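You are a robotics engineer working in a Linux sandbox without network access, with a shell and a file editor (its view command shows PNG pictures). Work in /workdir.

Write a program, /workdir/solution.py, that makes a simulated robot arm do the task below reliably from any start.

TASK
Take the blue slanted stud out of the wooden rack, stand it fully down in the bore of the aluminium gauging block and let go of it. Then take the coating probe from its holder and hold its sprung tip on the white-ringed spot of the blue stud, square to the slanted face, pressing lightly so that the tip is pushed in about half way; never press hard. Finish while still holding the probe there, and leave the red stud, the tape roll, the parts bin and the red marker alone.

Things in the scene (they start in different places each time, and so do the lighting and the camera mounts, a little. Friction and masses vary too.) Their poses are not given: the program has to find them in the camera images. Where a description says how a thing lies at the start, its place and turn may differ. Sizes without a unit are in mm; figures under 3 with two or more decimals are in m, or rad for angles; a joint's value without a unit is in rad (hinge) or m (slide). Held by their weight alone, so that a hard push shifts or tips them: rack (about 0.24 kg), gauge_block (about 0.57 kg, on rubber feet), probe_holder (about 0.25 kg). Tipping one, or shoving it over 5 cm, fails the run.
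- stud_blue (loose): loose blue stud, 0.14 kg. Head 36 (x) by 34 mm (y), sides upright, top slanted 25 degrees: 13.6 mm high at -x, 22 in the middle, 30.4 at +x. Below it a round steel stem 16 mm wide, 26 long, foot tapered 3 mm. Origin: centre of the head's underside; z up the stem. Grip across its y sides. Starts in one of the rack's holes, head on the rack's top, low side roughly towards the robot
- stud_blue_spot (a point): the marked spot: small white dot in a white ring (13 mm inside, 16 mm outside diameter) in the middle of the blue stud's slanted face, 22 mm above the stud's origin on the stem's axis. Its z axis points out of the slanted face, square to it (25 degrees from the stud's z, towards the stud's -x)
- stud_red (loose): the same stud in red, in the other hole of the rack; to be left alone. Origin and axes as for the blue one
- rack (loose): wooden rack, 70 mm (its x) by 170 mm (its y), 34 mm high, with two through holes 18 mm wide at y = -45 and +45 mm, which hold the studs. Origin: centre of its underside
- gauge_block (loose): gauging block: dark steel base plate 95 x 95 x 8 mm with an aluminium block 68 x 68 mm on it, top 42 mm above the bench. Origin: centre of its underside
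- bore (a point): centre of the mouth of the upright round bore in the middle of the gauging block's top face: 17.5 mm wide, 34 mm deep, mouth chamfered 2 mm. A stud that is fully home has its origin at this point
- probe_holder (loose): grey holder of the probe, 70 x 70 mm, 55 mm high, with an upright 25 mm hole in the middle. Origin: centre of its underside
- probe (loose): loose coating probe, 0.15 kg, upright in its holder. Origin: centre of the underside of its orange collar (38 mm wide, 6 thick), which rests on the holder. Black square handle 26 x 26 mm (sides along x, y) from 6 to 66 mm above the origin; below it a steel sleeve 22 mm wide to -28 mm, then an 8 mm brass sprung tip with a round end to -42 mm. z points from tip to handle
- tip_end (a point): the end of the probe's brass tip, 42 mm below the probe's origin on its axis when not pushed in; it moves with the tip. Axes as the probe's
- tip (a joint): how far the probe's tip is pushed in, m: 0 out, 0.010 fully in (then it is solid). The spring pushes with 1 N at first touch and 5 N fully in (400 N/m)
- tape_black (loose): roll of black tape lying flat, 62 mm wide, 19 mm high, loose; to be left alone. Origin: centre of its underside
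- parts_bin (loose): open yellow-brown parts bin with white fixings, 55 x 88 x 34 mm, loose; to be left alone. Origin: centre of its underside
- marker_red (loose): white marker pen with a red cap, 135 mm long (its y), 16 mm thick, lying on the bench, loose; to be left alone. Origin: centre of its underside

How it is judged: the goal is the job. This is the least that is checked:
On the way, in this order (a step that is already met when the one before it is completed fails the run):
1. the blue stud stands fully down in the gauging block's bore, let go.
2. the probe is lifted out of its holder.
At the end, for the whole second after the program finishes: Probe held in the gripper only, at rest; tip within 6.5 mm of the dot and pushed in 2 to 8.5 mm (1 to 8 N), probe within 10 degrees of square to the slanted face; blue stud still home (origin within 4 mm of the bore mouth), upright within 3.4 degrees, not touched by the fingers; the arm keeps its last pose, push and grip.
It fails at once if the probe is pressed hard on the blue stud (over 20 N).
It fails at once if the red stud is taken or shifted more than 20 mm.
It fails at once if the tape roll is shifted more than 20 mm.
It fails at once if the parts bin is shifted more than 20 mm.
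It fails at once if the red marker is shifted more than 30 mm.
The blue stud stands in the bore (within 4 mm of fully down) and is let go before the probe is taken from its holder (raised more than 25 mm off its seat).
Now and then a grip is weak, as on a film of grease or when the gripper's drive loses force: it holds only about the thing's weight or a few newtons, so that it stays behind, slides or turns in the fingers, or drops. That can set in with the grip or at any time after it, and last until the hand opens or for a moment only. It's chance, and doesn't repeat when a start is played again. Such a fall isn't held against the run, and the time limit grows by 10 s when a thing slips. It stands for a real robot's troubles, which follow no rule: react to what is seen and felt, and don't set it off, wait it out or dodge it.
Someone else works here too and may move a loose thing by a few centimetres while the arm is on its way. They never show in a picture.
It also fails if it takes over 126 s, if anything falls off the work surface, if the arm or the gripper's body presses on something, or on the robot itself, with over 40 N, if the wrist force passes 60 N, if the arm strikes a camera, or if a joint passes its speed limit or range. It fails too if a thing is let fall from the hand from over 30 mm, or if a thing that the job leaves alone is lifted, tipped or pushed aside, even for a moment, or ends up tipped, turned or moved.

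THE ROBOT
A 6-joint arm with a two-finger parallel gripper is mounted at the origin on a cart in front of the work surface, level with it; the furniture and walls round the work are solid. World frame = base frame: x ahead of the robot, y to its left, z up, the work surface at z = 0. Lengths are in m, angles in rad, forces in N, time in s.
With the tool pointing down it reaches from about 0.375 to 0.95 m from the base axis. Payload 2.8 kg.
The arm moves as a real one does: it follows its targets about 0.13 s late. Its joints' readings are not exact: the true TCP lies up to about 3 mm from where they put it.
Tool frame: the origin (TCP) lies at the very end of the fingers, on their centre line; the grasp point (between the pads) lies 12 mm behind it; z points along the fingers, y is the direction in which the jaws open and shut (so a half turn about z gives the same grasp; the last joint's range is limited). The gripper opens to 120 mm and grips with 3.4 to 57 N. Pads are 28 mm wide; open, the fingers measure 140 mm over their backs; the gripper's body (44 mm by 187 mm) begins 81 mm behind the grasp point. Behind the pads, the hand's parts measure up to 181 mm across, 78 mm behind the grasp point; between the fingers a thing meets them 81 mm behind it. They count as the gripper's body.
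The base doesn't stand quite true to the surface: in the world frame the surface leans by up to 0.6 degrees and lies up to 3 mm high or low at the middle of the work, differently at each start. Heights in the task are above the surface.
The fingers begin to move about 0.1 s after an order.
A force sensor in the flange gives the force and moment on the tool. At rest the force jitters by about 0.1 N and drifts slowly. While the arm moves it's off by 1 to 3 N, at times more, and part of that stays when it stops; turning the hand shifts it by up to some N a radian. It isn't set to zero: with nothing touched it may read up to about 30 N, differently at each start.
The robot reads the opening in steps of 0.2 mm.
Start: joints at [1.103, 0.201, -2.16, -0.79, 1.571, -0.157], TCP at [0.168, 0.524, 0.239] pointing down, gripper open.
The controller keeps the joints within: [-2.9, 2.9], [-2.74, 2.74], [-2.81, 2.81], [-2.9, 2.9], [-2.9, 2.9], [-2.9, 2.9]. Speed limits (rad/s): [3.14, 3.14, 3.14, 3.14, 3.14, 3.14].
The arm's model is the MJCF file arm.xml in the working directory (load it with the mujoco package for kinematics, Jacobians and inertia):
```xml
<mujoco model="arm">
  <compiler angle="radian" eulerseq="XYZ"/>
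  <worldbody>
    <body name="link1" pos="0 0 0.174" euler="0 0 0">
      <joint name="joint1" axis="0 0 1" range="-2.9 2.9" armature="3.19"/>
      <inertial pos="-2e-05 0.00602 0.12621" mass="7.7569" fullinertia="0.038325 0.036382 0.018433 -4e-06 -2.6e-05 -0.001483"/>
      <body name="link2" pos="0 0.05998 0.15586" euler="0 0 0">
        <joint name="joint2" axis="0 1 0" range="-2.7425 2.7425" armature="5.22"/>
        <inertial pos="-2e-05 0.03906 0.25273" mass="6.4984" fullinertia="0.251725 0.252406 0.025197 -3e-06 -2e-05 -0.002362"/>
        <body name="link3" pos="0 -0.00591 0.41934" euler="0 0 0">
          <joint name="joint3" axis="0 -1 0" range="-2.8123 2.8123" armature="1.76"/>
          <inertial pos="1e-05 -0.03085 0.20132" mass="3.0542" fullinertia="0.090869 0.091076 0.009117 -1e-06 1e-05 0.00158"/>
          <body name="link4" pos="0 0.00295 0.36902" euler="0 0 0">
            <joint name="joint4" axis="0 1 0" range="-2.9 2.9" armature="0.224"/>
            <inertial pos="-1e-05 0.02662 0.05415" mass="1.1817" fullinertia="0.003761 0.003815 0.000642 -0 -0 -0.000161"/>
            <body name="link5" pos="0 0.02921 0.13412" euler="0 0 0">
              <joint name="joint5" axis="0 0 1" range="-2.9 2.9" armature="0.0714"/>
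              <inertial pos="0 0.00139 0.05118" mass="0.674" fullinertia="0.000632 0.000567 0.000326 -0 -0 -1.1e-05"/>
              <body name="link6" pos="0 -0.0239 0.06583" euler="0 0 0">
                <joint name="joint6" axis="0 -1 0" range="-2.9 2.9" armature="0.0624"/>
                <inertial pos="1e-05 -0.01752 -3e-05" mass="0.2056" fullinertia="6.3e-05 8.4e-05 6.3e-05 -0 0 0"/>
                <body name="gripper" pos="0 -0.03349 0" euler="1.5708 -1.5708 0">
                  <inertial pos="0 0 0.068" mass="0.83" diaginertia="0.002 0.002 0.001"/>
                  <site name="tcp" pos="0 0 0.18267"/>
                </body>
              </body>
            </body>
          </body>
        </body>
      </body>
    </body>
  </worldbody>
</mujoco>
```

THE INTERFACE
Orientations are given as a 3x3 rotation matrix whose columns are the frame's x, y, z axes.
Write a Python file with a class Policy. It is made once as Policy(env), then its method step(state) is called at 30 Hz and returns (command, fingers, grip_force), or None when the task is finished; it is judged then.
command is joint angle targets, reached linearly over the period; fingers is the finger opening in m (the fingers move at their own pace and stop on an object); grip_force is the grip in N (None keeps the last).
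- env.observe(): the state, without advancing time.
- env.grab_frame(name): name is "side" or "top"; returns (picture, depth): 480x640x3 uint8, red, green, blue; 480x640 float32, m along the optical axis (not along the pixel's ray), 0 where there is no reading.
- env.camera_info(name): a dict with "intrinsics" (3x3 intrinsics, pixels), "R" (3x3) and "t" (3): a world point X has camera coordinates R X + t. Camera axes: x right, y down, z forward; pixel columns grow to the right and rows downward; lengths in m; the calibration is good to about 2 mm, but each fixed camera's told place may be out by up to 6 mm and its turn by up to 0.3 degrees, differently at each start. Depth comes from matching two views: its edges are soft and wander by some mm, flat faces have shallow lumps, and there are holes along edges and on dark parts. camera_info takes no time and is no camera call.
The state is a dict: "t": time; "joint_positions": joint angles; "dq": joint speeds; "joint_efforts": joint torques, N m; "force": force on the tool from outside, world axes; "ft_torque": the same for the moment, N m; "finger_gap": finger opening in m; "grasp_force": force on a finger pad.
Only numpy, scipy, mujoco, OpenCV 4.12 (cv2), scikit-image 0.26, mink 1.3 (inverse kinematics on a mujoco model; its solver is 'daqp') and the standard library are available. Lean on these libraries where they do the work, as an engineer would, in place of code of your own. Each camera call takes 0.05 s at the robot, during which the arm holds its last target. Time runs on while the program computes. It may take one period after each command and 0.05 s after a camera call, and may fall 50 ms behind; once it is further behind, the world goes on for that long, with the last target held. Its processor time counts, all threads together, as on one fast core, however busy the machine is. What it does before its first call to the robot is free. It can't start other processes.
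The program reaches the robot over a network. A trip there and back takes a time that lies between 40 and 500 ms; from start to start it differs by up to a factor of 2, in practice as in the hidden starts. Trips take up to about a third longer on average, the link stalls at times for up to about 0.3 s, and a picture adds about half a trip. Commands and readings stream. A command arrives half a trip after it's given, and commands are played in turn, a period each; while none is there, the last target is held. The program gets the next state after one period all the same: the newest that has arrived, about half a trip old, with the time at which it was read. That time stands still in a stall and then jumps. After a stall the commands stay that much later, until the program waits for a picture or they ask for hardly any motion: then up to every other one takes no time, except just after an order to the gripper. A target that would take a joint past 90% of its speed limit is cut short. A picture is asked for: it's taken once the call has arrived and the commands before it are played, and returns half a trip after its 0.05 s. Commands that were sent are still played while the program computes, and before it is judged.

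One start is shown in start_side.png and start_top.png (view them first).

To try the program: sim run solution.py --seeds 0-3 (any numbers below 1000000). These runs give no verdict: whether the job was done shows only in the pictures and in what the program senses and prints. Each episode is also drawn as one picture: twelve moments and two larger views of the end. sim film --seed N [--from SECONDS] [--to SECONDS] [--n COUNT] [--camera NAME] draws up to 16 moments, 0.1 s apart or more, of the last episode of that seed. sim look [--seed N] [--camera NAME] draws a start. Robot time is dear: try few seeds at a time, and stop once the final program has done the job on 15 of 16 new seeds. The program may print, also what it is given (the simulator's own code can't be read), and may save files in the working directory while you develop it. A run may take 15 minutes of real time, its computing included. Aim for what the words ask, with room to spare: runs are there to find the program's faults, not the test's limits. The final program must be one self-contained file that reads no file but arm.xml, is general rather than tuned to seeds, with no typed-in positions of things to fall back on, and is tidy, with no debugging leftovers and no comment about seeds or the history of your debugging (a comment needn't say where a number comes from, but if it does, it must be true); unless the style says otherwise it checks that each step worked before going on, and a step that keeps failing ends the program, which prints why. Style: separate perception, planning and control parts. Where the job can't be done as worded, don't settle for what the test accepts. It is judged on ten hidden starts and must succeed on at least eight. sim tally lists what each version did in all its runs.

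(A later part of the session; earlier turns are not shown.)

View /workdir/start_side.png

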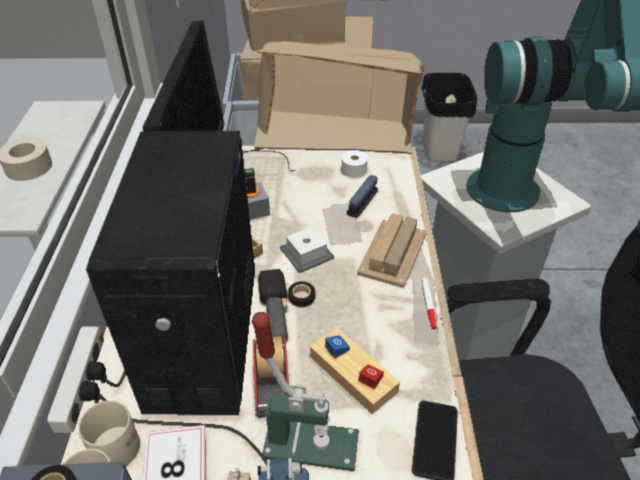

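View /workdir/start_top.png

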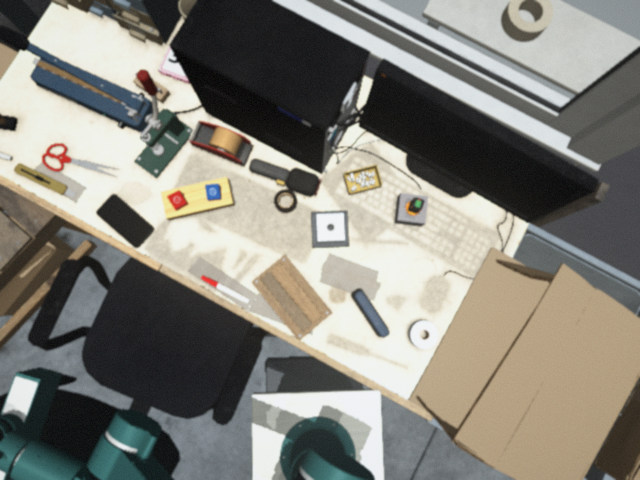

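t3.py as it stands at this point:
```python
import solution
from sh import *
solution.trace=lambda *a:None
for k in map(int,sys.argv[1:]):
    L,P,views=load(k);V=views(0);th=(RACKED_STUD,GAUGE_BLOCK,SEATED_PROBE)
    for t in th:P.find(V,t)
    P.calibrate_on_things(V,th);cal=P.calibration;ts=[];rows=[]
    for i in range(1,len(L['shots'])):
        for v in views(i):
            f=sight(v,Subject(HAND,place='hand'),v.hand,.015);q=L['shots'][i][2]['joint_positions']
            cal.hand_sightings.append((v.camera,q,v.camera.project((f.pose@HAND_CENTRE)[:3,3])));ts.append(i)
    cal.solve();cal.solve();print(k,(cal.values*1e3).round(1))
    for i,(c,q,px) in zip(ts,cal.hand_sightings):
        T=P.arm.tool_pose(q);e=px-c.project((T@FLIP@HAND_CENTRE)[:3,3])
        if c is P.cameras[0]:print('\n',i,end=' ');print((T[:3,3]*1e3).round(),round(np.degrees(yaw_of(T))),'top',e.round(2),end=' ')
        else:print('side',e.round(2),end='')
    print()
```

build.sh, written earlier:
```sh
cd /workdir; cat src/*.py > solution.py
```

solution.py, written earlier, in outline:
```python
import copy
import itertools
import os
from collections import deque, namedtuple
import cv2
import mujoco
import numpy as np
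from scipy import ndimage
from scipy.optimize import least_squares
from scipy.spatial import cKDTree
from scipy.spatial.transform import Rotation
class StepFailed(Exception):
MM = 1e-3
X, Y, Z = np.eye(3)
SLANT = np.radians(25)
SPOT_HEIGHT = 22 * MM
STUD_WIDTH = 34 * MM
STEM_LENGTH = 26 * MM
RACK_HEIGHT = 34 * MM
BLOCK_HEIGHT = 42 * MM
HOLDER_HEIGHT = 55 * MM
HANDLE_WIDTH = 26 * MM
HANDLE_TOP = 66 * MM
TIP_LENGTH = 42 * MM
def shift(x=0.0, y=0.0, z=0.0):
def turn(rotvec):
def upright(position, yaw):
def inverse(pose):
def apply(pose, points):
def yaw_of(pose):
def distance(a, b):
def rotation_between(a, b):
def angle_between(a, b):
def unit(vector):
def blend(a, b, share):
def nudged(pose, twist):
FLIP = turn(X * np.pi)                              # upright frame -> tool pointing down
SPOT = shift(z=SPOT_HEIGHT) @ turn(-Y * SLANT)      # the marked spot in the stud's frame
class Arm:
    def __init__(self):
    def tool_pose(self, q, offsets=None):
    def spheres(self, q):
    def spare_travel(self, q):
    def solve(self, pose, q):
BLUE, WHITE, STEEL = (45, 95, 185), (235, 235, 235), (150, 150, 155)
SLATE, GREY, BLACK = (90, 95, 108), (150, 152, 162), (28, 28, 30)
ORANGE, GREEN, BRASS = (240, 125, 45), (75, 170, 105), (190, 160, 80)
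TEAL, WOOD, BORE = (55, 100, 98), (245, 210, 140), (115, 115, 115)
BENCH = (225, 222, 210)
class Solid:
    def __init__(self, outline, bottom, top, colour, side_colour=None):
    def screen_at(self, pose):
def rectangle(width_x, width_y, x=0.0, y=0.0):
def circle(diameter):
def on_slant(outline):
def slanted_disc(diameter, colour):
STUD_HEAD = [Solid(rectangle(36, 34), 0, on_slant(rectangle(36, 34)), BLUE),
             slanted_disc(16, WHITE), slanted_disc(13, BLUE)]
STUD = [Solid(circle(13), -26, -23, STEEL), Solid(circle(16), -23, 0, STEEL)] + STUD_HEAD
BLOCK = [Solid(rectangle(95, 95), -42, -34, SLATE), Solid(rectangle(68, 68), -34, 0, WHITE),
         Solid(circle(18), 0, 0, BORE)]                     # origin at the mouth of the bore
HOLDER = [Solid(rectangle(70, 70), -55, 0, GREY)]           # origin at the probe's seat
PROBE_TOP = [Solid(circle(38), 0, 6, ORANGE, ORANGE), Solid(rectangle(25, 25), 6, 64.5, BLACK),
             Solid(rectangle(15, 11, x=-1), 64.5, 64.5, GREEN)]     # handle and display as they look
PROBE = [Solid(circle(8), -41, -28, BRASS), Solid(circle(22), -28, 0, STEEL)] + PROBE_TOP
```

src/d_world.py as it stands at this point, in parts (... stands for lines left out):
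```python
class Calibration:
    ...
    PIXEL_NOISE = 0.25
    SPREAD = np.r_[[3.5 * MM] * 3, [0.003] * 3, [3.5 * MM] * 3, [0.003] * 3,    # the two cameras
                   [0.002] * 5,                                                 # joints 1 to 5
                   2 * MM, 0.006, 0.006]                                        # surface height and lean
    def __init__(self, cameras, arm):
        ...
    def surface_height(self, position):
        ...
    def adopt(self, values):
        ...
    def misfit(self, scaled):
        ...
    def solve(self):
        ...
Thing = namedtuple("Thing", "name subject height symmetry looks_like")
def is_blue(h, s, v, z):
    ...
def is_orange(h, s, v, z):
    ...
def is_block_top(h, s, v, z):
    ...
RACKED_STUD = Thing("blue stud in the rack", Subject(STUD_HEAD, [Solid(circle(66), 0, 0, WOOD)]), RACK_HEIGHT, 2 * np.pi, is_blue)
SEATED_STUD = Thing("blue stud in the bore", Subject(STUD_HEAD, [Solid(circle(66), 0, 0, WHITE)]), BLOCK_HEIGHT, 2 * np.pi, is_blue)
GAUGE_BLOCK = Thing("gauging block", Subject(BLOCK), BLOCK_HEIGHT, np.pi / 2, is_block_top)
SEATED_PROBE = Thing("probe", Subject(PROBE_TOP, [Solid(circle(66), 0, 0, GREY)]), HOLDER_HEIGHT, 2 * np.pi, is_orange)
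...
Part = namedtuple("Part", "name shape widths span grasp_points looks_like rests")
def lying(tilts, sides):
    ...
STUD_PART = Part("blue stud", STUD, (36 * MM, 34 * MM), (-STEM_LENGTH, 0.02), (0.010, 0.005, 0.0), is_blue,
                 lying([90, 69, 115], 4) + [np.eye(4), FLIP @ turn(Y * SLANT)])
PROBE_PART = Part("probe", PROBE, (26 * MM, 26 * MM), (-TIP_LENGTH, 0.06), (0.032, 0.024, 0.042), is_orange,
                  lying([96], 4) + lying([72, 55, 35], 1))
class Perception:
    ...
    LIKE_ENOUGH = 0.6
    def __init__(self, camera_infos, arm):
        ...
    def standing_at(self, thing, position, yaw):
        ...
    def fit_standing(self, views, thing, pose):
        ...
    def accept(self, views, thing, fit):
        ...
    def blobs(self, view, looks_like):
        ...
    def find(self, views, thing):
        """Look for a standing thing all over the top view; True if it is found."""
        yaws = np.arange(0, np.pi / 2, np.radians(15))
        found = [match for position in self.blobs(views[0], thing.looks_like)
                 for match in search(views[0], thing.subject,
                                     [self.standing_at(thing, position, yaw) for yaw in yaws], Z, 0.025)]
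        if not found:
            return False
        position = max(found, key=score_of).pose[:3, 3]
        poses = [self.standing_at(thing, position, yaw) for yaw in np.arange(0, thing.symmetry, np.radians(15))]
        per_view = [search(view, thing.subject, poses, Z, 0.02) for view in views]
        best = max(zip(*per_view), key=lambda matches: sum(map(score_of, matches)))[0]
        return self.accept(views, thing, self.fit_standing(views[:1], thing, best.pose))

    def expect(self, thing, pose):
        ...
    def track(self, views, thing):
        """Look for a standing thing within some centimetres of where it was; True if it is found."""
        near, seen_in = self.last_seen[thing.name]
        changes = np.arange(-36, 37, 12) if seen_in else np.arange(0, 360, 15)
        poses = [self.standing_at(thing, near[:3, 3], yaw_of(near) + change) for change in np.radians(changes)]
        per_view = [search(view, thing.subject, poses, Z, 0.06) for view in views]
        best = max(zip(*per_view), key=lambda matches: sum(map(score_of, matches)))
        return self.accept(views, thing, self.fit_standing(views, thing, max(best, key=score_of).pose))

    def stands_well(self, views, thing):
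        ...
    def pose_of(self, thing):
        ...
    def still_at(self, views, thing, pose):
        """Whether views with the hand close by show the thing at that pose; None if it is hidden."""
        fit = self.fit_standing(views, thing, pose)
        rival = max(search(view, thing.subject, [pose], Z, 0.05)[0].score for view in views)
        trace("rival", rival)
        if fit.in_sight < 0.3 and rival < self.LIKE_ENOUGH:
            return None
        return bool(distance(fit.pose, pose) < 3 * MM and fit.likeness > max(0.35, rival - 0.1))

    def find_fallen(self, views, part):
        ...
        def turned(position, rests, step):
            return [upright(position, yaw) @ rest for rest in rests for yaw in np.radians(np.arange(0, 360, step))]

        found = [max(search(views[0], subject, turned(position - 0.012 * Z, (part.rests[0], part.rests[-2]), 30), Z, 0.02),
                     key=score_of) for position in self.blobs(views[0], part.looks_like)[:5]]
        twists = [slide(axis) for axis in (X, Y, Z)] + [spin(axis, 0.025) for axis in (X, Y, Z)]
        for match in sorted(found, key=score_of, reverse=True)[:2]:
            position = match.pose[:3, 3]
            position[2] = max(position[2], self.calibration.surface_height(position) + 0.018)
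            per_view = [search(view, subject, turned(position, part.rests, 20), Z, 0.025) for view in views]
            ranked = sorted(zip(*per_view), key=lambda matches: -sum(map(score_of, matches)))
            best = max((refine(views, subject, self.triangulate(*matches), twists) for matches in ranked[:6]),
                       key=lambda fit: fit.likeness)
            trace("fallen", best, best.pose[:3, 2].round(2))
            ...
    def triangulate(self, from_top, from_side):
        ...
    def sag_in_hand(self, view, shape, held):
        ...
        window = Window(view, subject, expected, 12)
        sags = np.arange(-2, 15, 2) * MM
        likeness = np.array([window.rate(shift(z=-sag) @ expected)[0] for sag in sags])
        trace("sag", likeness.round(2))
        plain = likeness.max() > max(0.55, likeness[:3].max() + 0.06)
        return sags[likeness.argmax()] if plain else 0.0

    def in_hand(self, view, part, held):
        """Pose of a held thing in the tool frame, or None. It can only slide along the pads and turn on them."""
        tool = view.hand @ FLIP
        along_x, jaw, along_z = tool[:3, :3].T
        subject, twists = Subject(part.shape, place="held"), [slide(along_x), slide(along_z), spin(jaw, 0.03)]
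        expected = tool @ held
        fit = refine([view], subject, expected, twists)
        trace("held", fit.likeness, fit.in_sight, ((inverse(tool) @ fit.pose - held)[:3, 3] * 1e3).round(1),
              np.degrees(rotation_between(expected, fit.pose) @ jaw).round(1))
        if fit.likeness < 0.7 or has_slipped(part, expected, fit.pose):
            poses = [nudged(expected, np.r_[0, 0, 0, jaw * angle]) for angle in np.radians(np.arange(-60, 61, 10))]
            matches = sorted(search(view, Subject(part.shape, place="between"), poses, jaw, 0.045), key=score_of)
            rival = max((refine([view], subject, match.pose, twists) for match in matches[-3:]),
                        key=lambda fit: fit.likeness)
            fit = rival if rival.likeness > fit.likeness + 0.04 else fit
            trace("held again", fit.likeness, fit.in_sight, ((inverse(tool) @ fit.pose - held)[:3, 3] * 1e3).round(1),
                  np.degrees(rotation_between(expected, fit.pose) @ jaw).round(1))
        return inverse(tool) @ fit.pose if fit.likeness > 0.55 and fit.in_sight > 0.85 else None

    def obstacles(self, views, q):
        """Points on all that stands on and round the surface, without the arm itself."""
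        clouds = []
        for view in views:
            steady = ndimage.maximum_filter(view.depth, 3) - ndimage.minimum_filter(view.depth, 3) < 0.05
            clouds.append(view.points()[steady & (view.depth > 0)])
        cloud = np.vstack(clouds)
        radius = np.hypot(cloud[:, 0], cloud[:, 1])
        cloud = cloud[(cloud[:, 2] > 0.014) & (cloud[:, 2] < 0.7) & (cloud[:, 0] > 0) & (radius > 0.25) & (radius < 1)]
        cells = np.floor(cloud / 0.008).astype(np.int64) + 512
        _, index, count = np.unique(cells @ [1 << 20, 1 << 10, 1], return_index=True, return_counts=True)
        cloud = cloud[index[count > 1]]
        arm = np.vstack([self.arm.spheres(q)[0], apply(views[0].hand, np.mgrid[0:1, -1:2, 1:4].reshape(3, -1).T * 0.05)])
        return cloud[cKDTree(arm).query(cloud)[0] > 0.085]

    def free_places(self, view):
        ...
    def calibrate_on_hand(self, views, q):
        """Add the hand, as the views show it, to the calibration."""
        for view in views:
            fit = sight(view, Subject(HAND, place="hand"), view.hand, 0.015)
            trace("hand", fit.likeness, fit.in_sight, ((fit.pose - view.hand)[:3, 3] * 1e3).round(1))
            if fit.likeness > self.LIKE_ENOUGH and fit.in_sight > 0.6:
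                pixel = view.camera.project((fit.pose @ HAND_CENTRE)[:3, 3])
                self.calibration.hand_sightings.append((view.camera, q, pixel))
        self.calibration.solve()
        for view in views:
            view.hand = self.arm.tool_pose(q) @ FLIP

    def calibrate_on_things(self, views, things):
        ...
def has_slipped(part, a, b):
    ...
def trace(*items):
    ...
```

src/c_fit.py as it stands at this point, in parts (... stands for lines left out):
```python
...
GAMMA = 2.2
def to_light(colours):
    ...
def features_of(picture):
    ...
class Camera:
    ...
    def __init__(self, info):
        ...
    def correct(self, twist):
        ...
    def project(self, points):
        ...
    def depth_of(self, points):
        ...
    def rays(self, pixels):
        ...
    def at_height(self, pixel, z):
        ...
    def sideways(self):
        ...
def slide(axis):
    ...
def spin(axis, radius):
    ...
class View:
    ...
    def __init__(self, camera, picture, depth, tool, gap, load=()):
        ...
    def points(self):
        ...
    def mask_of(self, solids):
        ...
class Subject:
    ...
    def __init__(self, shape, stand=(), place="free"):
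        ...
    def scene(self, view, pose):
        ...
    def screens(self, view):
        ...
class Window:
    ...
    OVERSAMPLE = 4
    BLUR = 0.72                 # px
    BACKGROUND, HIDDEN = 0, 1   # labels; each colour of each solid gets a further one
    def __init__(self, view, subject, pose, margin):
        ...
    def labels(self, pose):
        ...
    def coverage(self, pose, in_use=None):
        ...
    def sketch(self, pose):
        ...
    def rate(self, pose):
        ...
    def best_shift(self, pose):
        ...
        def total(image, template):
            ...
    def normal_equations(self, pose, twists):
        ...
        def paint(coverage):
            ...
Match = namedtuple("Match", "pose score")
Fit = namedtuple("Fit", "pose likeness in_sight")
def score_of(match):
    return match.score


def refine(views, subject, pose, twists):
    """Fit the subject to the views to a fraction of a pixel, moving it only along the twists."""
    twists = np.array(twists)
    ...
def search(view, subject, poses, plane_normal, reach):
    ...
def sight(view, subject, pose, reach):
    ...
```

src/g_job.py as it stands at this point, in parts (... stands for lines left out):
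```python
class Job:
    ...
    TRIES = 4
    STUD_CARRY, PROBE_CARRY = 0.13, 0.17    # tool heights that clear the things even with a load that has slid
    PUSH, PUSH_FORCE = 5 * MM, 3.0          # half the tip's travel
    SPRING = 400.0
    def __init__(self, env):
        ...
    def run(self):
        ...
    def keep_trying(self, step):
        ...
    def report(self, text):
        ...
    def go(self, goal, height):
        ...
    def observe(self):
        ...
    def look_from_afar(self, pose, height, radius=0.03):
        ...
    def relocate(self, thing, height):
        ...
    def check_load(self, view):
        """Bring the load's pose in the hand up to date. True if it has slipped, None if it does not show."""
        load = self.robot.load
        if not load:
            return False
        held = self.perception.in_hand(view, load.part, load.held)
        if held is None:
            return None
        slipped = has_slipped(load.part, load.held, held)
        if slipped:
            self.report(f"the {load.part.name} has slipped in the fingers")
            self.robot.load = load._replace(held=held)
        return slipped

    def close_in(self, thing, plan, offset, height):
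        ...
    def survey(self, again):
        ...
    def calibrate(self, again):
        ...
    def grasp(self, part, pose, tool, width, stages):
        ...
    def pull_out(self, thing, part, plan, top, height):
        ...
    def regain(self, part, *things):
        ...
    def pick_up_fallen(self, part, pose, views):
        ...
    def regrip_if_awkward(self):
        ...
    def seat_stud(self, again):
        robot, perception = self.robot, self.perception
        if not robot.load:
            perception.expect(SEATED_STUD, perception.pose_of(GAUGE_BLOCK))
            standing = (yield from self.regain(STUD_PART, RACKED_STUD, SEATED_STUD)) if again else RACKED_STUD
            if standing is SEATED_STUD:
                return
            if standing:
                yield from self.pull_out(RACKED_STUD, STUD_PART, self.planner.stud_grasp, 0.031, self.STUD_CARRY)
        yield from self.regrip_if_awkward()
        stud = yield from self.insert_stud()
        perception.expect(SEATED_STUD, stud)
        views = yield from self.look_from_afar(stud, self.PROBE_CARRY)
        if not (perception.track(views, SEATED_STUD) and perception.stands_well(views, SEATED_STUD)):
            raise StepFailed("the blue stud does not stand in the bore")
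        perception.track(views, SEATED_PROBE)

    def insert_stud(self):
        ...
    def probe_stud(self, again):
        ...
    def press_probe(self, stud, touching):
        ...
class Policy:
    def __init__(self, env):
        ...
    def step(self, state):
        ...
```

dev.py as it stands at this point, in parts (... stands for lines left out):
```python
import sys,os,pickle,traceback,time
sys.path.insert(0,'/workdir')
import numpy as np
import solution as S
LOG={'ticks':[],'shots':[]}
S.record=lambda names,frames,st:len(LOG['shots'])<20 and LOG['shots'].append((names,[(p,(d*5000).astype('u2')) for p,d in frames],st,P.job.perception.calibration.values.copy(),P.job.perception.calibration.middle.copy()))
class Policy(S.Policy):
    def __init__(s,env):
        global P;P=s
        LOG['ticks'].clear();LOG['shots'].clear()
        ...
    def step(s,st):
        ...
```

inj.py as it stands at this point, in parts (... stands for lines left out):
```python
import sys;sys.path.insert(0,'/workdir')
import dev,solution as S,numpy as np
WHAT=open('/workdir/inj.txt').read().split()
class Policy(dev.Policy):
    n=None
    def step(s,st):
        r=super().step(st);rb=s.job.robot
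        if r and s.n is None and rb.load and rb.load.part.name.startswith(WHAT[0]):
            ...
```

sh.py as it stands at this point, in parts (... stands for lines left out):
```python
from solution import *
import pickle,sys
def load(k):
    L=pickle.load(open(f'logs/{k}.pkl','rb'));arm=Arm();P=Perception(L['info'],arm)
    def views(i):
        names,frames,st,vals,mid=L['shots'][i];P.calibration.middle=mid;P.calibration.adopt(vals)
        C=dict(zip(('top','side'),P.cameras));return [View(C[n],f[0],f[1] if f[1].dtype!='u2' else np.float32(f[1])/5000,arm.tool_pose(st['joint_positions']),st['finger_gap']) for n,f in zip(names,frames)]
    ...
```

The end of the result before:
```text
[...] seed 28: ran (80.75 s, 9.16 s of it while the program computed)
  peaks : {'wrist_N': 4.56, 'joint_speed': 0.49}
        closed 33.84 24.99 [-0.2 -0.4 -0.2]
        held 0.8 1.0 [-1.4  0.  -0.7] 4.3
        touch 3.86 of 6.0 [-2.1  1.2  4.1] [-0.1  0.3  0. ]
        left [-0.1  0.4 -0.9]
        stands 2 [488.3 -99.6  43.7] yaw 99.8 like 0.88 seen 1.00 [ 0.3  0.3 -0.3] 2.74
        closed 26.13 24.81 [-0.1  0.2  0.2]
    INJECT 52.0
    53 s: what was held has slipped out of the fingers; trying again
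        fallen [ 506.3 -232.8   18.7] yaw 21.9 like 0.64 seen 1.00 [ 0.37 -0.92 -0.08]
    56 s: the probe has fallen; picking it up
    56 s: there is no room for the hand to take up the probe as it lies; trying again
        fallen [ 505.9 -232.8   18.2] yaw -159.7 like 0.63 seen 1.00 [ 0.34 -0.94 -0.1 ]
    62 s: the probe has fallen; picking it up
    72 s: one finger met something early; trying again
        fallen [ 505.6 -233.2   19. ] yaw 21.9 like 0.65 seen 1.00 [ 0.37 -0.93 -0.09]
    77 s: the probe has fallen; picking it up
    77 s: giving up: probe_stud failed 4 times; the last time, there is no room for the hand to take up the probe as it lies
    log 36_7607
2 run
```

```bash
cd /workdir; grep -A600 '^seed 23' out/22-23.txt | grep -e 'fit probe' -e 'hand [01]' -e 'fit gaug' -e closed -e rival -e 'grasp the probe' -e 'stud in the rack'| cut -c1-110 | uniq; python t3.py 39_12152 | cut -c1-130
```

```text
        fit blue stud in the rack 1 [546.4 179.2  34. ] yaw -1.6 like 0.90 seen 1.00
        fit gauging block 1 [ 540.1 -146.8   42. ] yaw 75.9 like 0.90 seen 1.00
        fit probe 1 [ 533.5 -371.3   55. ] yaw 0.0 like 0.88 seen 1.00
        fit blue stud in the rack 2 [545.5 180.2  33.9] yaw -1.1 like 0.88 seen 1.00
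        hand 0.79 0.9 [ 2.6 -2.3  0.4]
        hand 0.84 1.0 [ 2.8 -2.9  1.4]
        fit blue stud in the rack 2 [543.1 182.7  33.2] yaw -1.0 like 0.86 seen 1.00
        fit gauging block 2 [ 537.1 -143.3   41.5] yaw 76.0 like 0.84 seen 1.00
        fit probe 2 [ 530.9 -367.9   54.8] yaw -0.7 like 0.85 seen 1.00
        fit gauging block 2 [ 537.1 -143.3   41.5] yaw 75.9 like 0.84 seen 1.00
        fit blue stud in the rack 2 [543.1 182.7  33.2] yaw -0.8 like 0.86 seen 1.00
        hand 0.8 0.95 [ 0.2 -0.2  0. ]
        hand 0.85 1.0 [ 0.2  0.4 -0.5]
        fit blue stud in the rack 2 [543.  182.8  33.8] yaw -0.7 like 0.87 seen 1.00
        fit blue stud in the rack 2 [542.8 182.4  33.8] yaw -1.3 like 0.84 seen 0.96
        rival 0.85
        closed 33.84 25.0 [-0.5  0.2  0.5]
        fit gauging block 2 [ 536.9 -143.1   42.2] yaw 75.9 like 0.84 seen 1.00
        hand 0.78 0.92 [ 0.  -0.6  0. ]
        hand 0.88 1.0 [ 0.1  0.1 -0.1]
        fit blue stud in the rack 2 [512.9 110.3  34.1] yaw 4.9 like -0.05 seen 1.00
        closed 35.72 25.0 [0.8 1.5 0.6]
        closed 35.91 24.99 [-0.3 -0.1  0.3]
        fit gauging block 2 [ 537.  -142.8   42.4] yaw 75.9 like 0.84 seen 1.00
        hand 0.87 0.48 [-2.2 -0.3 -0.3]
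        hand 0.87 1.0 [ 0.6  1.1 -1.4]
        fit gauging block 2 [ 537.  -143.1   43.5] yaw 75.9 like 0.84 seen 1.00
        fit gauging block 2 [ 536.6 -142.8   43.5] yaw 73.3 like 0.13 seen 0.95
        rival 0.86
        fit gauging block 2 [ 537.  -143.1   43.5] yaw 75.9 like 0.84 seen 1.00
        hand 0.84 0.84 [-1.9 -0.7 -0.3]
        hand 0.86 1.0 [-0.1  0.1 -0. ]
        fit gauging block 2 [ 558.8 -125.6   44.3] yaw 75.9 like 0.83 seen 1.00
        fit gauging block 2 [ 558.7 -125.6   44.3] yaw 75.9 like 0.83 seen 1.00
        hand 0.85 0.55 [-1.4  0.  -0.2]
        hand 0.88 1.0 [ 0.2  0.3 -0.4]
        fit gauging block 2 [ 558.7 -125.6   44.5] yaw 76.0 like 0.83 seen 1.00
        fit gauging block 2 [ 558.8 -125.9   44.5] yaw 76.1 like 0.81 seen 0.94
        rival 0.77
        hand 0.83 0.83 [-0.6 -0.2 -0.1]
        hand 0.85 1.0 [-0.3  0.1  0.1]
        fit probe 2 [ 531.5 -367.7   58.9] yaw -40.6 like 0.70 seen 1.00
        fit probe 2 [ 531.5 -367.5   58.9] yaw -41.1 like 0.71 seen 1.00
        choose grasp the probe 1.14 10
        hand 0.84 0.85 [-0.6  0.2 -0.1]
        hand 0.77 1.0 [ 0.2  0.3 -0.4]
        fit probe 2 [ 531.6 -367.5   59. ] yaw -41.3 like 0.71 seen 1.00
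        fit probe 2 [ 531.8 -367.3   59. ] yaw -40.4 like 0.70 seen 0.85
        rival 0.71
        closed 35.16 25.0 [ 0.5  0.8 -0.3]
    88 s: the fingers closed to 35 mm, not 26 mm; trying again
        hand 0.85 0.7 [-0.4 -0.2 -0. ]
        hand 0.84 1.0 [-0.  -0.3  0.3]
        fit probe 2 [ 530.9 -367.9   59.1] yaw -3.0 like 0.84 seen 1.00
        choose grasp the probe 0.73 10
        hand 0.82 0.88 [-0.  -0.2  0. ]
        hand 0.79 1.0 [-0.1  0.3 -0.3]
        fit probe 2 [ 530.9 -367.8   59.1] yaw -3.2 like 0.84 seen 1.00
        fit probe 2 [ 530.4 -368.5   59.1] yaw -4.0 like 0.79 seen 0.83
        rival 0.79
        closed 25.94 25.0 [0.8 0.5 0.8]
        hand 0.81 0.62 [-0.3 -0.8 -0. ]
        hand 0.75 0.99 [ 0.2  0.2 -0.4]
        rival 0.86
        hand 0.82 0.59 [-0.4  0.  -0.1]
        hand 0.75 1.0 [ 0.2  0.  -0.1]
        rival 0.86
        rival 0.89
Traceback (most recent call last):
  File "/workdir/t3.py", line 5, in <module>
    L,P,views=load(k);V=views(0);th=(RACKED_STUD,GAUGE_BLOCK,SEATED_PROBE)
              ~~~~^^^
  File "/workdir/sh.py", line 4, in load
    L=pickle.load(open(f'logs/{k}.pkl','rb'));arm=Arm();P=Perception(L['info'],arm)
                  ~~~~^^^^^^^^^^^^^^^^^^^^^^
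FileNotFoundError: [Errno 2] No such file or directory: 'logs/3912152.pkl'
```

```bash
cd /workdir; python - <<'E'
s=open('src/d_world.py').read()
s=s.replace('''        best = max(zip(*per_view), key=lambda matches: sum(map(score_of, matches)))
        return self.accept(views, thing, self.fit_standing(views, thing, max(best, key=score_of).pose))
''','''        ranked = sorted(zip(*per_view), key=lambda matches: -sum(map(score_of, matches)))
        starts = [near] + [max(matches, key=score_of).pose for matches in ranked[:2]]
        return self.accept(views, thing, max((self.fit_standing(views, thing, pose) for pose in starts), key=likeness_of))
''')
s=s.replace('''        return bool(distance(fit.pose, pose) < 3 * MM and fit.likeness > max(0.35, rival - 0.1))''','''        in_place = distance(fit.pose, pose) < 3 * MM and angle_between(fit.pose, pose) < np.radians(15)
        return bool(in_place and fit.likeness > max(0.35, rival - 0.1))''')
s=s.replace("if fit.likeness > self.LIKE_ENOUGH and fit.in_sight > 0.6:\n                pixel","if fit.likeness > self.LIKE_ENOUGH and fit.in_sight > 0.7 and view.hand[2, 2] > np.cos(np.radians(30)):\n                pixel")
s=s.replace('''"""Add the hand, as the views show it, to the calibration."""''','''"""Add the hand to the calibration, from the views that show it well and about upright."""''')
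s=s.replace("key=lambda fit: fit.likeness","key=likeness_of")
a=s.index('    def in_hand');b=s.index('    def obstacles')
s=s[:a]+'''    def in_hand(self, view, part, held):
        """Pose of a held part in the tool frame: `held` itself unless the view plainly shows that it has
        slid along the pads or turned on them, and None if the view does not show it."""
        tool = view.hand @ FLIP
        along_x, jaw, along_z = tool[:3, :3].T
        subject, twists = Subject(part.shape, place="held"), [slide(along_x), slide(along_z), spin(jaw, 0.03)]
        expected = tool @ held
        fit = refine([view], subject, expected, twists)
        if fit.likeness < 0.7 or has_slipped(part, expected, fit.pose):
            poses = [nudged(expected, np.r_[0, 0, 0, jaw * angle]) for angle in np.radians(np.arange(-60, 61, 10))]
            matches = sorted(search(view, Subject(part.shape, place="between"), poses, jaw, 0.045), key=score_of)
            rival = max((refine([view], subject, match.pose, twists) for match in matches[-3:]), key=likeness_of)
            fit = rival if rival.likeness > fit.likeness + 0.04 else fit
        gain = fit.likeness - Window(view, subject, expected, 7).rate(expected)[0]
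        trace("held", fit.likeness, fit.in_sight, ((inverse(tool) @ fit.pose - held)[:3, 3] * 1e3).round(1),
              np.degrees(rotation_between(expected, fit.pose) @ jaw).round(1), "gain", gain)
        if fit.likeness < 0.55 or fit.in_sight < 0.85:
            return None
        return inverse(tool) @ fit.pose if gain > 0.04 and has_slipped(part, expected, fit.pose) else held

'''+s[b:]
open('src/d_world.py','w').write(s)
s=open('src/c_fit.py').read()
s=s.replace('''    return match.score
''','''    return match.score


def likeness_of(fit):
    return fit.likeness
''')
open('src/c_fit.py','w').write(s)
s=open('src/g_job.py').read()
s=s.replace('''        slipped = has_slipped(load.part, load.held, held)
''','''        slipped = held is not load.held
''').replace('''        perception.track(views, SEATED_PROBE)
''','')
open('src/g_job.py','w').write(s)
E
sh build.sh; cat > t10.py <<'E'
import solution,os
from sh import *
from multiprocessing import Pool
def one(k):
  L,P,views=load(k);R=[]
  for i,s in enumerate(L['shots']):
    g=s[2]['finger_gap']
    if not(.025<g<.035):continue
    v=views(i)[-1];P.calibration.adopt(L['shots'][min(i+1,len(L['shots'])-1)][3]);tool=P.arm.tool_pose(s[2]['joint_positions']);v.hand=tool@FLIP
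    if tool[2,3]<.09 or (g>.03 and tool[2,2]>-.99):continue
    part,h=(STUD_PART,inverse(STUD_GRASP)) if g>.03 else (PROBE_PART,inverse(shift(z=.0085)@FLIP))
    for name,dh in (('none',np.eye(4)),('z6',shift(z=-.006)),('z15',shift(z=-.015)),('r15',shift(z=-.012)@turn(Y*.26)@shift(z=.012)),('r35',shift(z=-.02)@turn(-Y*.6)@shift(z=.012))):
        solution.trace=lambda *a:None;h2=dh@h;r=P.in_hand(v,part,h2)
        e=None if r is None else distance(r@shift(z=part.span[0]),h@shift(z=part.span[0]))*1e3
        R.append((part.name,name,'none' if r is None else 'kept' if r is h2 else 'ok' if e<3.5 else 'off',k,i,e))
  return R
ks=[f[:-4] for f in os.listdir('logs') if '_' in f and (int(f.split('_')[0])<25 or f[:2] in('30','31','32','34','35'))]
R=sum(Pool(4).map(one,ks),[])
import collections
for k,v in sorted(collections.Counter(r[:3] for r in R).items()):print(k,v)
for r in R:
    if r[2]=='off':print(r)
E
python t10.py
```

```text
('blue stud', 'none', 'kept') 37
('blue stud', 'none', 'none') 13
('blue stud', 'none', 'off') 2
('blue stud', 'r15', 'kept') 3
('blue stud', 'r15', 'none') 13
('blue stud', 'r15', 'off') 4
('blue stud', 'r15', 'ok') 32
('blue stud', 'r35', 'none') 13
('blue stud', 'r35', 'off') 7
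('blue stud', 'r35', 'ok') 32
('blue stud', 'z15', 'none') 14
('blue stud', 'z15', 'off') 9
('blue stud', 'z15', 'ok') 29
('blue stud', 'z6', 'kept') 11
('blue stud', 'z6', 'none') 13
('blue stud', 'z6', 'off') 4
('blue stud', 'z6', 'ok') 24
('probe', 'none', 'kept') 47
('probe', 'none', 'none') 6
('probe', 'r15', 'kept') 1
('probe', 'r15', 'none') 6
('probe', 'r15', 'off') 9
('probe', 'r15', 'ok') 37
('probe', 'r35', 'none') 8
('probe', 'r35', 'off') 8
('probe', 'r35', 'ok') 37
('probe', 'z15', 'none') 10
('probe', 'z15', 'off') 10
('probe', 'z15', 'ok') 33
('probe', 'z6', 'none') 8
('probe', 'z6', 'off') 2
('probe', 'z6', 'ok') 43
('probe', 'z6', 'off', '23_7242', 9, np.float64(4.075688632154547))
('probe', 'r15', 'off', '23_7242', 9, np.float64(4.107868296075181))
('probe', 'r35', 'off', '23_7242', 9, np.float64(4.216233885553462))
('probe', 'z15', 'off', '14_6778', 12, np.float64(3.9895334316004125))
('probe', 'z15', 'off', '7_6545', 12, np.float64(4.831556670832995))
('probe', 'r15', 'off', '7_6545', 12, np.float64(5.337901845569969))
('probe', 'r35', 'off', '7_6545', 12, np.float64(4.393128092705983))
('blue stud', 'none', 'off', '32_8183', 4, np.float64(4.0624233180863625))
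('blue stud', 'z15', 'off', '32_8183', 4, np.float64(4.21016444020989))
('blue stud', 'r15', 'off', '32_8183', 4, np.float64(3.8463262030332586))
('blue stud', 'r35', 'off', '32_8183', 4, np.float64(4.499086370964395))
('blue stud', 'z15', 'off', '32_8183', 6, np.float64(5.582010986193963))
('probe', 'z15', 'off', '9_6038', 10, np.float64(3.767343777264378))
('probe', 'r15', 'off', '9_6038', 10, np.float64(3.676832235978795))
('probe', 'r35', 'off', '9_6038', 10, np.float64(3.8596278770373305))
('probe', 'r15', 'off', '5_5925', 10, np.float64(6.533698744342367))
('probe', 'r35', 'off', '5_5925', 10, np.float64(5.245109176082449))
('probe', 'z15', 'off', '19_6722', 10, np.float64(13.212262638284951))
('probe', 'r15', 'off', '8_6689', 11, np.float64(4.917786316564211))
('probe', 'z6', 'off', '8_6689', 12, np.float64(5.402848731861465))
('probe', 'z15', 'off', '6_5556', 10, np.float64(4.355452984708749))
('probe', 'r15', 'off', '6_5556', 10, np.float64(4.549964690823335))
('probe', 'r35', 'off', '6_5556', 10, np.float64(4.043646048208651))
('probe', 'z15', 'off', '18_6226', 12, np.float64(3.5477561029319205))
('probe', 'r35', 'off', '18_6226', 12, np.float64(3.6406321302046147))
('blue stud', 'z15', 'off', '13_5870', 4, np.float64(4.459292924904552))
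('blue stud', 'r35', 'off', '13_5870', 4, np.float64(6.658121996265611))
('probe', 'z15', 'off', '13_5870', 9, np.float64(13.1455580523889))
('blue stud', 'z6', 'off', '21_6244', 4, np.float64(5.032819975173919))
('blue stud', 'z15', 'off', '21_6244', 4, np.float64(4.927004769461075))
('blue stud', 'r15', 'off', '21_6244', 4, np.float64(3.856640360737719))
('probe', 'r15', 'off', '21_6244', 8, np.float64(7.692076014935768))
('probe', 'r15', 'off', '21_6244', 9, np.float64(5.878108081852858))
('probe', 'r35', 'off', '21_6244', 9, np.float64(3.890480601260081))
('blue stud', 'z15', 'off', '24_8610', 6, np.float64(4.207634019665069))
('blue stud', 'r35', 'off', '24_8610', 6, np.float64(3.93407686514762))
('blue stud', 'z6', 'off', '24_8610', 8, np.float64(4.352963190377979))
('blue stud', 'z15', 'off', '24_8610', 8, np.float64(4.40887718879085))
('blue stud', 'r35', 'off', '24_8610', 8, np.float64(5.153945459958137))
('blue stud', 'z15', 'off', '20_7080', 4, np.float64(3.6918945526275952))
('blue stud', 'r35', 'off', '20_7080', 4, np.float64(4.261202102863051))
('blue stud', 'z15', 'off', '20_7080', 6, np.float64(4.7488526536177575))
('blue stud', 'r15', 'off', '20_7080', 6, np.float64(3.9130181567082696))
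('blue stud', 'r35', 'off', '20_7080', 6, np.float64(3.643567285443971))
('probe', 'z15', 'off', '20_7080', 12, np.float64(4.801155323405486))
('probe', 'r15', 'off', '20_7080', 12, np.float64(4.952034387204909))
('probe', 'r35', 'off', '20_7080', 12, np.float64(4.866389471500822))
('blue stud', 'none', 'off', '10_5653', 4, np.float64(3.912825246974041))
('blue stud', 'z6', 'off', '10_5653', 4, np.float64(4.3853696252658905))
('blue stud', 'z15', 'off', '10_5653', 4, np.float64(5.871661054237611))
('blue stud', 'r15', 'off', '10_5653', 4, np.float64(4.868190365792883))
('blue stud', 'r35', 'off', '10_5653', 4, np.float64(5.842642653953928))
('probe', 'z15', 'off', '10_5653', 10, np.float64(4.32319604860695))
('blue stud', 'z6', 'off', '22_6718', 5, np.float64(17.99466896990347))
('probe', 'z15', 'off', '22_6718', 12, np.float64(4.00917890321374))
```

```bash
cd /workdir; python - <<'E'
s=open('src/d_world.py').read()
s=s.replace("            fit = rival if rival.likeness > fit.likeness + 0.04 else fit\n","            fit = refine([view], subject, max(fit, rival, key=likeness_of).pose, twists)\n")
open('src/d_world.py','w').write(s)
E
cat > strip.py <<'E'
import ast,re
src=open('debug.py').read();L=src.split('\n');drop=set()
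for n in ast.walk(ast.parse(src)):
    if isinstance(n,ast.Expr) and isinstance(n.value,ast.Call) and getattr(n.value.func,'id','') in('trace','record'):drop|=set(range(n.lineno-1,n.end_lineno))
    if isinstance(n,ast.FunctionDef) and n.name in('trace','record'):drop|=set(range(n.lineno-1,n.end_lineno+2))
open('solution.py','w').write('\n'.join(l for i,l in enumerate(L) if i not in drop))
E
echo 'cd /workdir; cat src/*.py > debug.py; python strip.py' > build.sh; sed -i 's/import solution as S/import debug as S/; s/dev,solution as S/dev,debug as S/' dev.py inj.py inj2.py; sed -i 's/from solution import/from debug import/; s/^import solution/import debug as solution/' sh.py t1.py t3.py t8.py t10.py; sh build.sh; python t10.py | head -32; cat solution.py | head -420
```

```bash
cd /workdir; sed -n 421,860p solution.py
```

```bash
cd /workdir; sed -n '861,$p' solution.py; awk 'length>120' solution.py | wc -l
```

```text
('blue stud', 'none', 'kept') 37
('blue stud', 'none', 'none') 13
('blue stud', 'none', 'off') 2
('blue stud', 'r15', 'kept') 2
('blue stud', 'r15', 'none') 13
('blue stud', 'r15', 'off') 5
('blue stud', 'r15', 'ok') 32
('blue stud', 'r35', 'none') 14
('blue stud', 'r35', 'off') 5
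('blue stud', 'r35', 'ok') 33
('blue stud', 'z15', 'none') 14
('blue stud', 'z15', 'off') 4
('blue stud', 'z15', 'ok') 34
('blue stud', 'z6', 'kept') 9
('blue stud', 'z6', 'none') 12
('blue stud', 'z6', 'off') 3
('blue stud', 'z6', 'ok') 28
('probe', 'none', 'kept') 47
('probe', 'none', 'none') 6
('probe', 'r15', 'kept') 1
('probe', 'r15', 'none') 6
('probe', 'r15', 'off') 7
('probe', 'r15', 'ok') 39
('probe', 'r35', 'none') 8
('probe', 'r35', 'off') 8
('probe', 'r35', 'ok') 37
('probe', 'z15', 'none') 10
('probe', 'z15', 'off') 9
('probe', 'z15', 'ok') 34
('probe', 'z6', 'none') 8
('probe', 'z6', 'off') 1
('probe', 'z6', 'ok') 44
"""Stand the blue stud in the gauging block, then hold the coating probe on its spot.

The file has four parts:
  Geometry    poses, arm kinematics and the shapes of the things
  Perception  fits those shapes to the pictures and calibrates the cameras against the hand
  Planning    chooses grasps and paths that keep clear of what the cameras saw
  Control     motion and force primitives, and the task sequence built from them

Poses are 4x4 matrices in the world frame; lengths are in m.
"""
import copy
import itertools
import os
from collections import deque, namedtuple

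import cv2
import mujoco
import numpy as np
from scipy import ndimage
from scipy.optimize import least_squares
from scipy.spatial import cKDTree
from scipy.spatial.transform import Rotation

cv2.setNumThreads(1)


class StepFailed(Exception):
    """A step could not be planned, or did not do what it should have."""


# ======================================================================================
# Geometry
# ======================================================================================

MM = 1e-3
X, Y, Z = np.eye(3)

SLANT = np.radians(25)
SPOT_HEIGHT = 22 * MM
STUD_WIDTH = 34 * MM
STEM_LENGTH = 26 * MM
RACK_HEIGHT = 34 * MM
BLOCK_HEIGHT = 42 * MM
HOLDER_HEIGHT = 55 * MM
HANDLE_WIDTH = 26 * MM
HANDLE_TOP = 66 * MM
TIP_LENGTH = 42 * MM


def shift(x=0.0, y=0.0, z=0.0):
    pose = np.eye(4)
    pose[:3, 3] = x, y, z
    return pose


def turn(rotvec):
    pose = np.eye(4)
    pose[:3, :3] = Rotation.from_rotvec(rotvec).as_matrix()
    return pose


def upright(position, yaw):
    return shift(*position) @ turn(Z * yaw)


def inverse(pose):
    return np.linalg.inv(pose)


def apply(pose, points):
    return np.asarray(points) @ pose[:3, :3].T + pose[:3, 3]


def yaw_of(pose):
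    return np.arctan2(pose[1, 0], pose[0, 0])


def distance(a, b):
    return np.linalg.norm(a[:3, 3] - b[:3, 3])


def rotation_between(a, b):
    """World-frame rotation vector that turns pose a into pose b."""
    return Rotation.from_matrix(b[:3, :3] @ a[:3, :3].T).as_rotvec()


def angle_between(a, b):
    return np.linalg.norm(rotation_between(a, b))


def unit(vector):
    return vector / np.linalg.norm(vector)


def blend(a, b, share):
    pose = turn(share * rotation_between(a, b)) @ a
    pose[:3, 3] = a[:3, 3] + share * (b[:3, 3] - a[:3, 3])
    return pose


def nudged(pose, twist):
    """The pose moved by twist[:3] and turned about its own origin by twist[3:], in world axes."""
    moved = turn(twist[3:]) @ pose
    moved[:3, 3] = pose[:3, 3] + twist[:3]
    return moved


FLIP = turn(X * np.pi)                              # upright frame -> tool pointing down
SPOT = shift(z=SPOT_HEIGHT) @ turn(-Y * SLANT)      # the marked spot in the stud's frame


class Arm:
    """Kinematics, corrected by the estimated error of the joint readings."""

    def __init__(self):
        beside = os.path.join(os.path.dirname(os.path.abspath(__file__)), "arm.xml")
        self.model = mujoco.MjModel.from_xml_path(beside if os.path.exists(beside) else "arm.xml")
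        self.data = mujoco.MjData(self.model)
        self.offsets = np.zeros(6)

    def tool_pose(self, q, offsets=None):
        self.data.qpos[:] = q + (self.offsets if offsets is None else offsets)
        mujoco.mj_kinematics(self.model, self.data)
        pose = shift(*self.data.site_xpos[0])
        pose[:3, :3] = self.data.site_xmat[0].reshape(3, 3)
        return pose

    def spheres(self, q):
        """Centres and radii of spheres that cover the arm from the elbow to the flange."""
        self.tool_pose(q)
        elbow, wrist, roll, head, flange = self.data.xpos[3:]
        aside = 0.04 * self.data.xaxis[2]       # the forearm runs beside its joints
        cap = flange + 0.095 * unit(head - flange)      # the far end of the last joint's motor
        links = ((elbow + aside, wrist + aside, 0.058), (wrist - 0.75 * aside, roll, 0.052),
                 (roll, head, 0.042), (cap, flange, 0.043))
        return (np.vstack([np.linspace(a, b, 6) for a, b, _ in links]),
                np.repeat([radius for _, _, radius in links], 6))

    def spare_travel(self, q):
        return (self.model.jnt_range[:, 1] - np.abs(q)).min()

    def solve(self, pose, q):
        """Joint angles near q that put the tool at the pose, or None."""
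        q = np.array(q, float)
        jacobian = np.zeros((6, 6))
        for _ in range(40):
            now = self.tool_pose(q)
            error = np.r_[pose[:3, 3] - now[:3, 3], rotation_between(now, pose)]
            if np.abs(error).max() < 1e-5:
                return q if self.spare_travel(q) > 0.05 else None
            mujoco.mj_comPos(self.model, self.data)
            mujoco.mj_jacSite(self.model, self.data, jacobian[:3], jacobian[3:], 0)
            step = np.linalg.solve(jacobian.T @ jacobian + 1e-6 * np.eye(6), jacobian.T @ error)
            q += step * min(1.0, 0.3 / np.abs(step).max())
        return None


# Rough colours: they only guide the coarse search, the fine fit reads colours off the picture.
BLUE, WHITE, STEEL = (45, 95, 185), (235, 235, 235), (150, 150, 155)
SLATE, GREY, BLACK = (90, 95, 108), (150, 152, 162), (28, 28, 30)
ORANGE, GREEN, BRASS = (240, 125, 45), (75, 170, 105), (190, 160, 80)
TEAL, WOOD, BORE = (55, 100, 98), (245, 210, 140), (115, 115, 115)
BENCH = (225, 222, 210)


class Solid:
    """A convex prism along z (or a flat patch, if it has no height), outline given in mm.

    Faces that share a `shade` index are taken to have one colour. A solid without a colour
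    only hides what is behind it.
    """

    def __init__(self, outline, bottom, top, colour, side_colour=None):
        outline = np.asarray(outline, float)
        n = len(outline)
        self.vertices = MM * np.vstack([np.c_[outline, np.broadcast_to(z, n)] for z in (bottom, top)])
        self.faces = [np.arange(n, 2 * n)]
        if np.any(bottom != top):
            self.faces.append(np.arange(n)[::-1])
            self.faces += [np.array([i, (i + 1) % n, n + (i + 1) % n, n + i]) for i in range(n)]
        corners = self.vertices[[face[:3] for face in self.faces]]
        self.anchors = corners[:, 0]
        self.normals = np.cross(corners[:, 1] - corners[:, 0], corners[:, 2] - corners[:, 1])
        self.shade = [i if i < 2 or n == 4 else 2 for i in range(len(self.faces))]
        self.colours = colour and [colour, colour] + [side_colour or 0.7 * np.array(colour)] * 4

    def screen_at(self, pose):
        """A copy moved to the pose, fit only for masking."""
        moved = copy.copy(self)
        moved.vertices = apply(pose, self.vertices)
        return moved


def rectangle(width_x, width_y, x=0.0, y=0.0):
    return np.array([[-1, -1], [1, -1], [1, 1], [-1, 1]]) * [width_x / 2, width_y / 2] + [x, y]


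def circle(diameter):
    angles = np.arange(16) * np.pi / 8
    return 1.013 * diameter / 2 * np.c_[np.cos(angles), np.sin(angles)]   # same area as the circle


def on_slant(outline):
    return SPOT_HEIGHT / MM + np.tan(SLANT) * outline[:, 0]


def slanted_disc(diameter, colour):
    outline = circle(diameter) * [np.cos(SLANT), 1]
    return Solid(outline, on_slant(outline), on_slant(outline), colour)


# A shape is a list of solids stacked along its z axis, lowest first.
STUD_HEAD = [Solid(rectangle(36, 34), 0, on_slant(rectangle(36, 34)), BLUE),
             slanted_disc(16, WHITE), slanted_disc(13, BLUE)]
STUD = [Solid(circle(13), -26, -23, STEEL), Solid(circle(16), -23, 0, STEEL)] + STUD_HEAD
BLOCK = [Solid(rectangle(95, 95), -42, -34, SLATE), Solid(rectangle(68, 68), -34, 0, WHITE),
         Solid(circle(18), 0, 0, BORE)]                     # origin at the mouth of the bore
HOLDER = [Solid(rectangle(70, 70), -55, 0, GREY)]           # origin at the probe's seat
PROBE_TOP = [Solid(circle(38), 0, 6, ORANGE, ORANGE), Solid(rectangle(25, 25), 6, 64.5, BLACK),
             Solid(rectangle(15, 11, x=-1), 64.5, 64.5, GREEN)]     # handle and display as they look
PROBE = [Solid(circle(8), -41, -28, BRASS), Solid(circle(22), -28, 0, STEEL)] + PROBE_TOP

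# The hand, in the tool frame turned by FLIP; sizes as measured in the pictures.
HAND = [Solid(rectangle(43, 186), 100, 182, TEAL), Solid(rectangle(39.6, 174.5), 182.3, 182.3, WHITE),
        Solid(circle(62), 182, 290, None)]
HAND_CENTRE = shift(z=150 * MM)


def finger_shape(gap, side):
    return [Solid(rectangle(27.5, 10, y=side * (gap / MM / 2 + 5)), 0, 100, BLACK)]


# ======================================================================================
# Perception
# ======================================================================================

GAMMA = 2.2


def to_light(colours):
    """Picture values as amounts of light, in which blurred edges mix linearly."""
    return np.float32(np.asarray(colours) / 255) ** GAMMA


def features_of(picture):
    """Per pixel, the direction of its edge and its tint: a shadow changes neither much."""
    logs = np.log(np.float32(picture) + 25)
    across, down = (cv2.Sobel(logs, cv2.CV_32F, *order, scale=1 / 8) for order in ((1, 0), (0, 1)))
    xx, yy, xy = (across ** 2).mean(2), (down ** 2).mean(2), (across * down).mean(2)
    strength = xx + yy + 0.04 ** 2
    return np.dstack([(xx - yy) / strength, 2 * xy / strength, 1.3 * (logs[..., ::2] - logs[..., 1:2])])


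class Camera:
    """A pinhole camera whose told pose is corrected by a small twist."""

    def __init__(self, info):
        self.intrinsics = np.array(info["intrinsics"], float)
        told = np.eye(4)
        told[:3, :3], told[:3, 3] = info["R"], info["t"]
        self.told_pose = inverse(told)
        self.correct(np.zeros(6))

    def correct(self, twist):
        self.pose = nudged(self.told_pose, twist)
        self.centre = self.pose[:3, 3]
        self.matrix = self.intrinsics @ inverse(self.pose)[:3]

    def project(self, points):
        pixels = apply(self.matrix, points)
        return pixels[..., :2] / pixels[..., 2:]

    def depth_of(self, points):
        return apply(self.matrix, points)[..., 2]

    def rays(self, pixels):
        """World directions through the pixels, scaled to unit depth."""
        flat = (np.asarray(pixels, float) - self.intrinsics[:2, 2]) / np.diag(self.intrinsics)[:2]
        return flat @ self.pose[:3, :2].T + self.pose[:3, 2]

    def at_height(self, pixel, z):
        ray = self.rays(pixel)
        return self.centre + ray * (z - self.centre[2]) / ray[2]

    def sideways(self):
        """The two twists that move a thing across the picture."""
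        return [slide(axis) for axis in self.pose[:3, :2].T]


def slide(axis):
    return np.r_[MM * axis, 0, 0, 0]


def spin(axis, radius):
    return np.r_[0, 0, 0, MM / radius * axis]


class View:
    """One picture with its depth, and where the hand and its load (solids in its frame) were."""

    def __init__(self, camera, picture, depth, tool, gap, load=()):
        self.camera, self.picture, self.depth = camera, picture, depth
        self.hand, self.load = tool @ FLIP, list(load)
        near_side = np.sign(apply(inverse(self.hand), camera.centre)[1])
        self.far_finger, self.near_finger = (finger_shape(gap, side) for side in (-near_side, near_side))

    def points(self):
        """World point of every pixel (NaN without a reading)."""
        rows, columns = np.indices(self.depth.shape)
        depth = np.where(self.depth > 0, self.depth, np.nan)
        return self.camera.centre + self.camera.rays(np.dstack([columns, rows])) * depth[..., None]

    def mask_of(self, solids):
        """Pixels covered by these solids of the hand."""
        mask = np.zeros(self.depth.shape, np.uint8)
        for solid in solids:
            pixels = np.rint(self.camera.project(apply(self.hand, solid.vertices))).astype(np.int32)
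            cv2.fillConvexPoly(mask, cv2.convexHull(pixels), 1)
        return mask


class Subject:
    """A shape to be fitted, with what is known to lie behind it and in front of it.

    `stand` is a shape right below it that moves with it. `place` is "free" for a thing that the
    hand can only hide, "held" for one drawn between the fingers, "between" for one that only the
    near finger hides, and "hand" for the hand itself.
    """

    def __init__(self, shape, stand=(), place="free"):
        self.shape, self.stand, self.place = shape, list(stand), place

    def scene(self, view, pose):
        """List of (shape, pose); where they overlap, later ones hide earlier ones."""
        if self.place == "held":
            return [(view.far_finger, view.hand), (self.shape, pose), (view.near_finger, view.hand)]
        if self.place == "hand":
            return [(view.far_finger + view.near_finger + self.shape, pose)]
        return [(self.stand + self.shape, pose)]

    def screens(self, view):
        """Solids of the hand that hide it."""
        whole_hand = HAND + view.far_finger + view.near_finger + view.load
        return {"free": whole_hand, "held": HAND, "between": HAND + view.near_finger, "hand": view.load}[self.place]


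class Window:
    """The part of a view round a subject, in which that subject is drawn and compared."""
    OVERSAMPLE = 4
    BLUR = 0.72                 # px
    BACKGROUND, HIDDEN = 0, 1   # labels; each colour of each solid gets a further one

    def __init__(self, view, subject, pose, margin):
        self.view, self.subject, self.camera = view, subject, view.camera
        corners = apply(pose, np.vstack([solid.vertices for solid in subject.shape if solid.colours]))
        pixels = self.camera.project(corners)
        limit = np.array(view.depth.shape[::-1])
        self.low = np.clip(np.floor(pixels.min(0) - margin).astype(int), 0, limit - 8)
        high = np.clip(np.ceil(pixels.max(0) + margin).astype(int), self.low + 8, limit)
        area = np.s_[self.low[1]:high[1], self.low[0]:high[0]]
        self.picture = view.picture[area]
        self.light, self.features = to_light(self.picture), features_of(self.picture)
        self.size = self.picture.shape[:2]

        self.first_label, palette, own = {}, [BENCH, BLACK], [False, False]
        for shape, _ in subject.scene(view, pose):
            for solid in (solid for solid in shape if solid.colours):
                self.first_label[solid] = len(palette)
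                palette += solid.colours
                own += [solid in subject.shape] * len(solid.colours)
        self.palette, self.own = np.float32(palette), np.array(own)

        depth = view.depth[area]
        nearest = self.camera.depth_of(corners).min() - 0.03 - 0.0015 * margin
        in_front = cv2.morphologyEx(np.uint8((depth > 0) & (depth < nearest)), cv2.MORPH_CLOSE, np.ones((7, 7)))
        self.open = cv2.dilate(in_front | view.mask_of(subject.screens(view))[area], np.ones((5, 5))) == 0

    def labels(self, pose):
        canvas = np.zeros(np.multiply(self.size, self.OVERSAMPLE), np.uint8)
        for shape, at in self.subject.scene(self.view, pose):
            eye = (self.camera.centre - at[:3, 3]) @ at[:3, :3]
            for solid in shape if eye[2] > 0 else shape[::-1]:
                pixels = self.camera.project(apply(at, solid.vertices)) - self.low
                pixels = np.rint(16 * ((pixels + 0.5) * self.OVERSAMPLE - 0.5)).astype(np.int32)
                facing = np.flatnonzero(((eye - solid.anchors) * solid.normals).sum(1) > 0)
                for i in facing[::-1]:
                    label = self.first_label[solid] + solid.shade[i] if solid.colours else self.HIDDEN
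                    cv2.fillConvexPoly(canvas, pixels[solid.faces[i]], int(label), shift=4)
        return canvas

    def coverage(self, pose, in_use=None):
        """The labels in use and, for each, the share of every pixel that it covers."""
        fine = self.labels(pose)
        if in_use is None:
            in_use = np.union1d([self.BACKGROUND, self.HIDDEN], np.flatnonzero(np.bincount(fine.ravel())))
        shares = [cv2.resize(np.float32(fine == label), self.size[::-1], interpolation=cv2.INTER_AREA)
                  for label in in_use]
        return in_use, np.array([cv2.GaussianBlur(share, (0, 0), self.BLUR) for share in shares])

    def sketch(self, pose):
        """Features of the subject drawn in its rough colours, and the pixels where they count."""
        in_use, cover = self.coverage(pose)
        outline = np.uint8(cover[self.own[in_use]].sum(0) > 0.3)
        mask = cv2.dilate(outline, np.ones((3, 3))) & (cv2.dilate(cover[self.HIDDEN], np.ones((3, 3))) < 0.02)
        return features_of(np.tensordot(cover, self.palette[in_use], (0, 0))), mask > 0

    def rate(self, pose):
        """How like its sketch the picture is there (a cosine), and the share of the subject in sight."""
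        sketch, mask = self.sketch(pose)
        seen = mask & self.open
        if seen.sum() < 30:
            return 0.0, 0.0
        drawn, shown = sketch[seen].ravel(), self.features[seen].ravel()
        return drawn @ shown / np.sqrt((drawn @ drawn) * (shown @ shown) + 1e-6), seen.sum() / mask.sum()

    def best_shift(self, pose):
        """Slide the sketch over the window; returns the best likeness and its shift in pixels."""
        sketch, mask = self.sketch(pose)
        if not mask.any():
            return 0.0, np.zeros(2)
```

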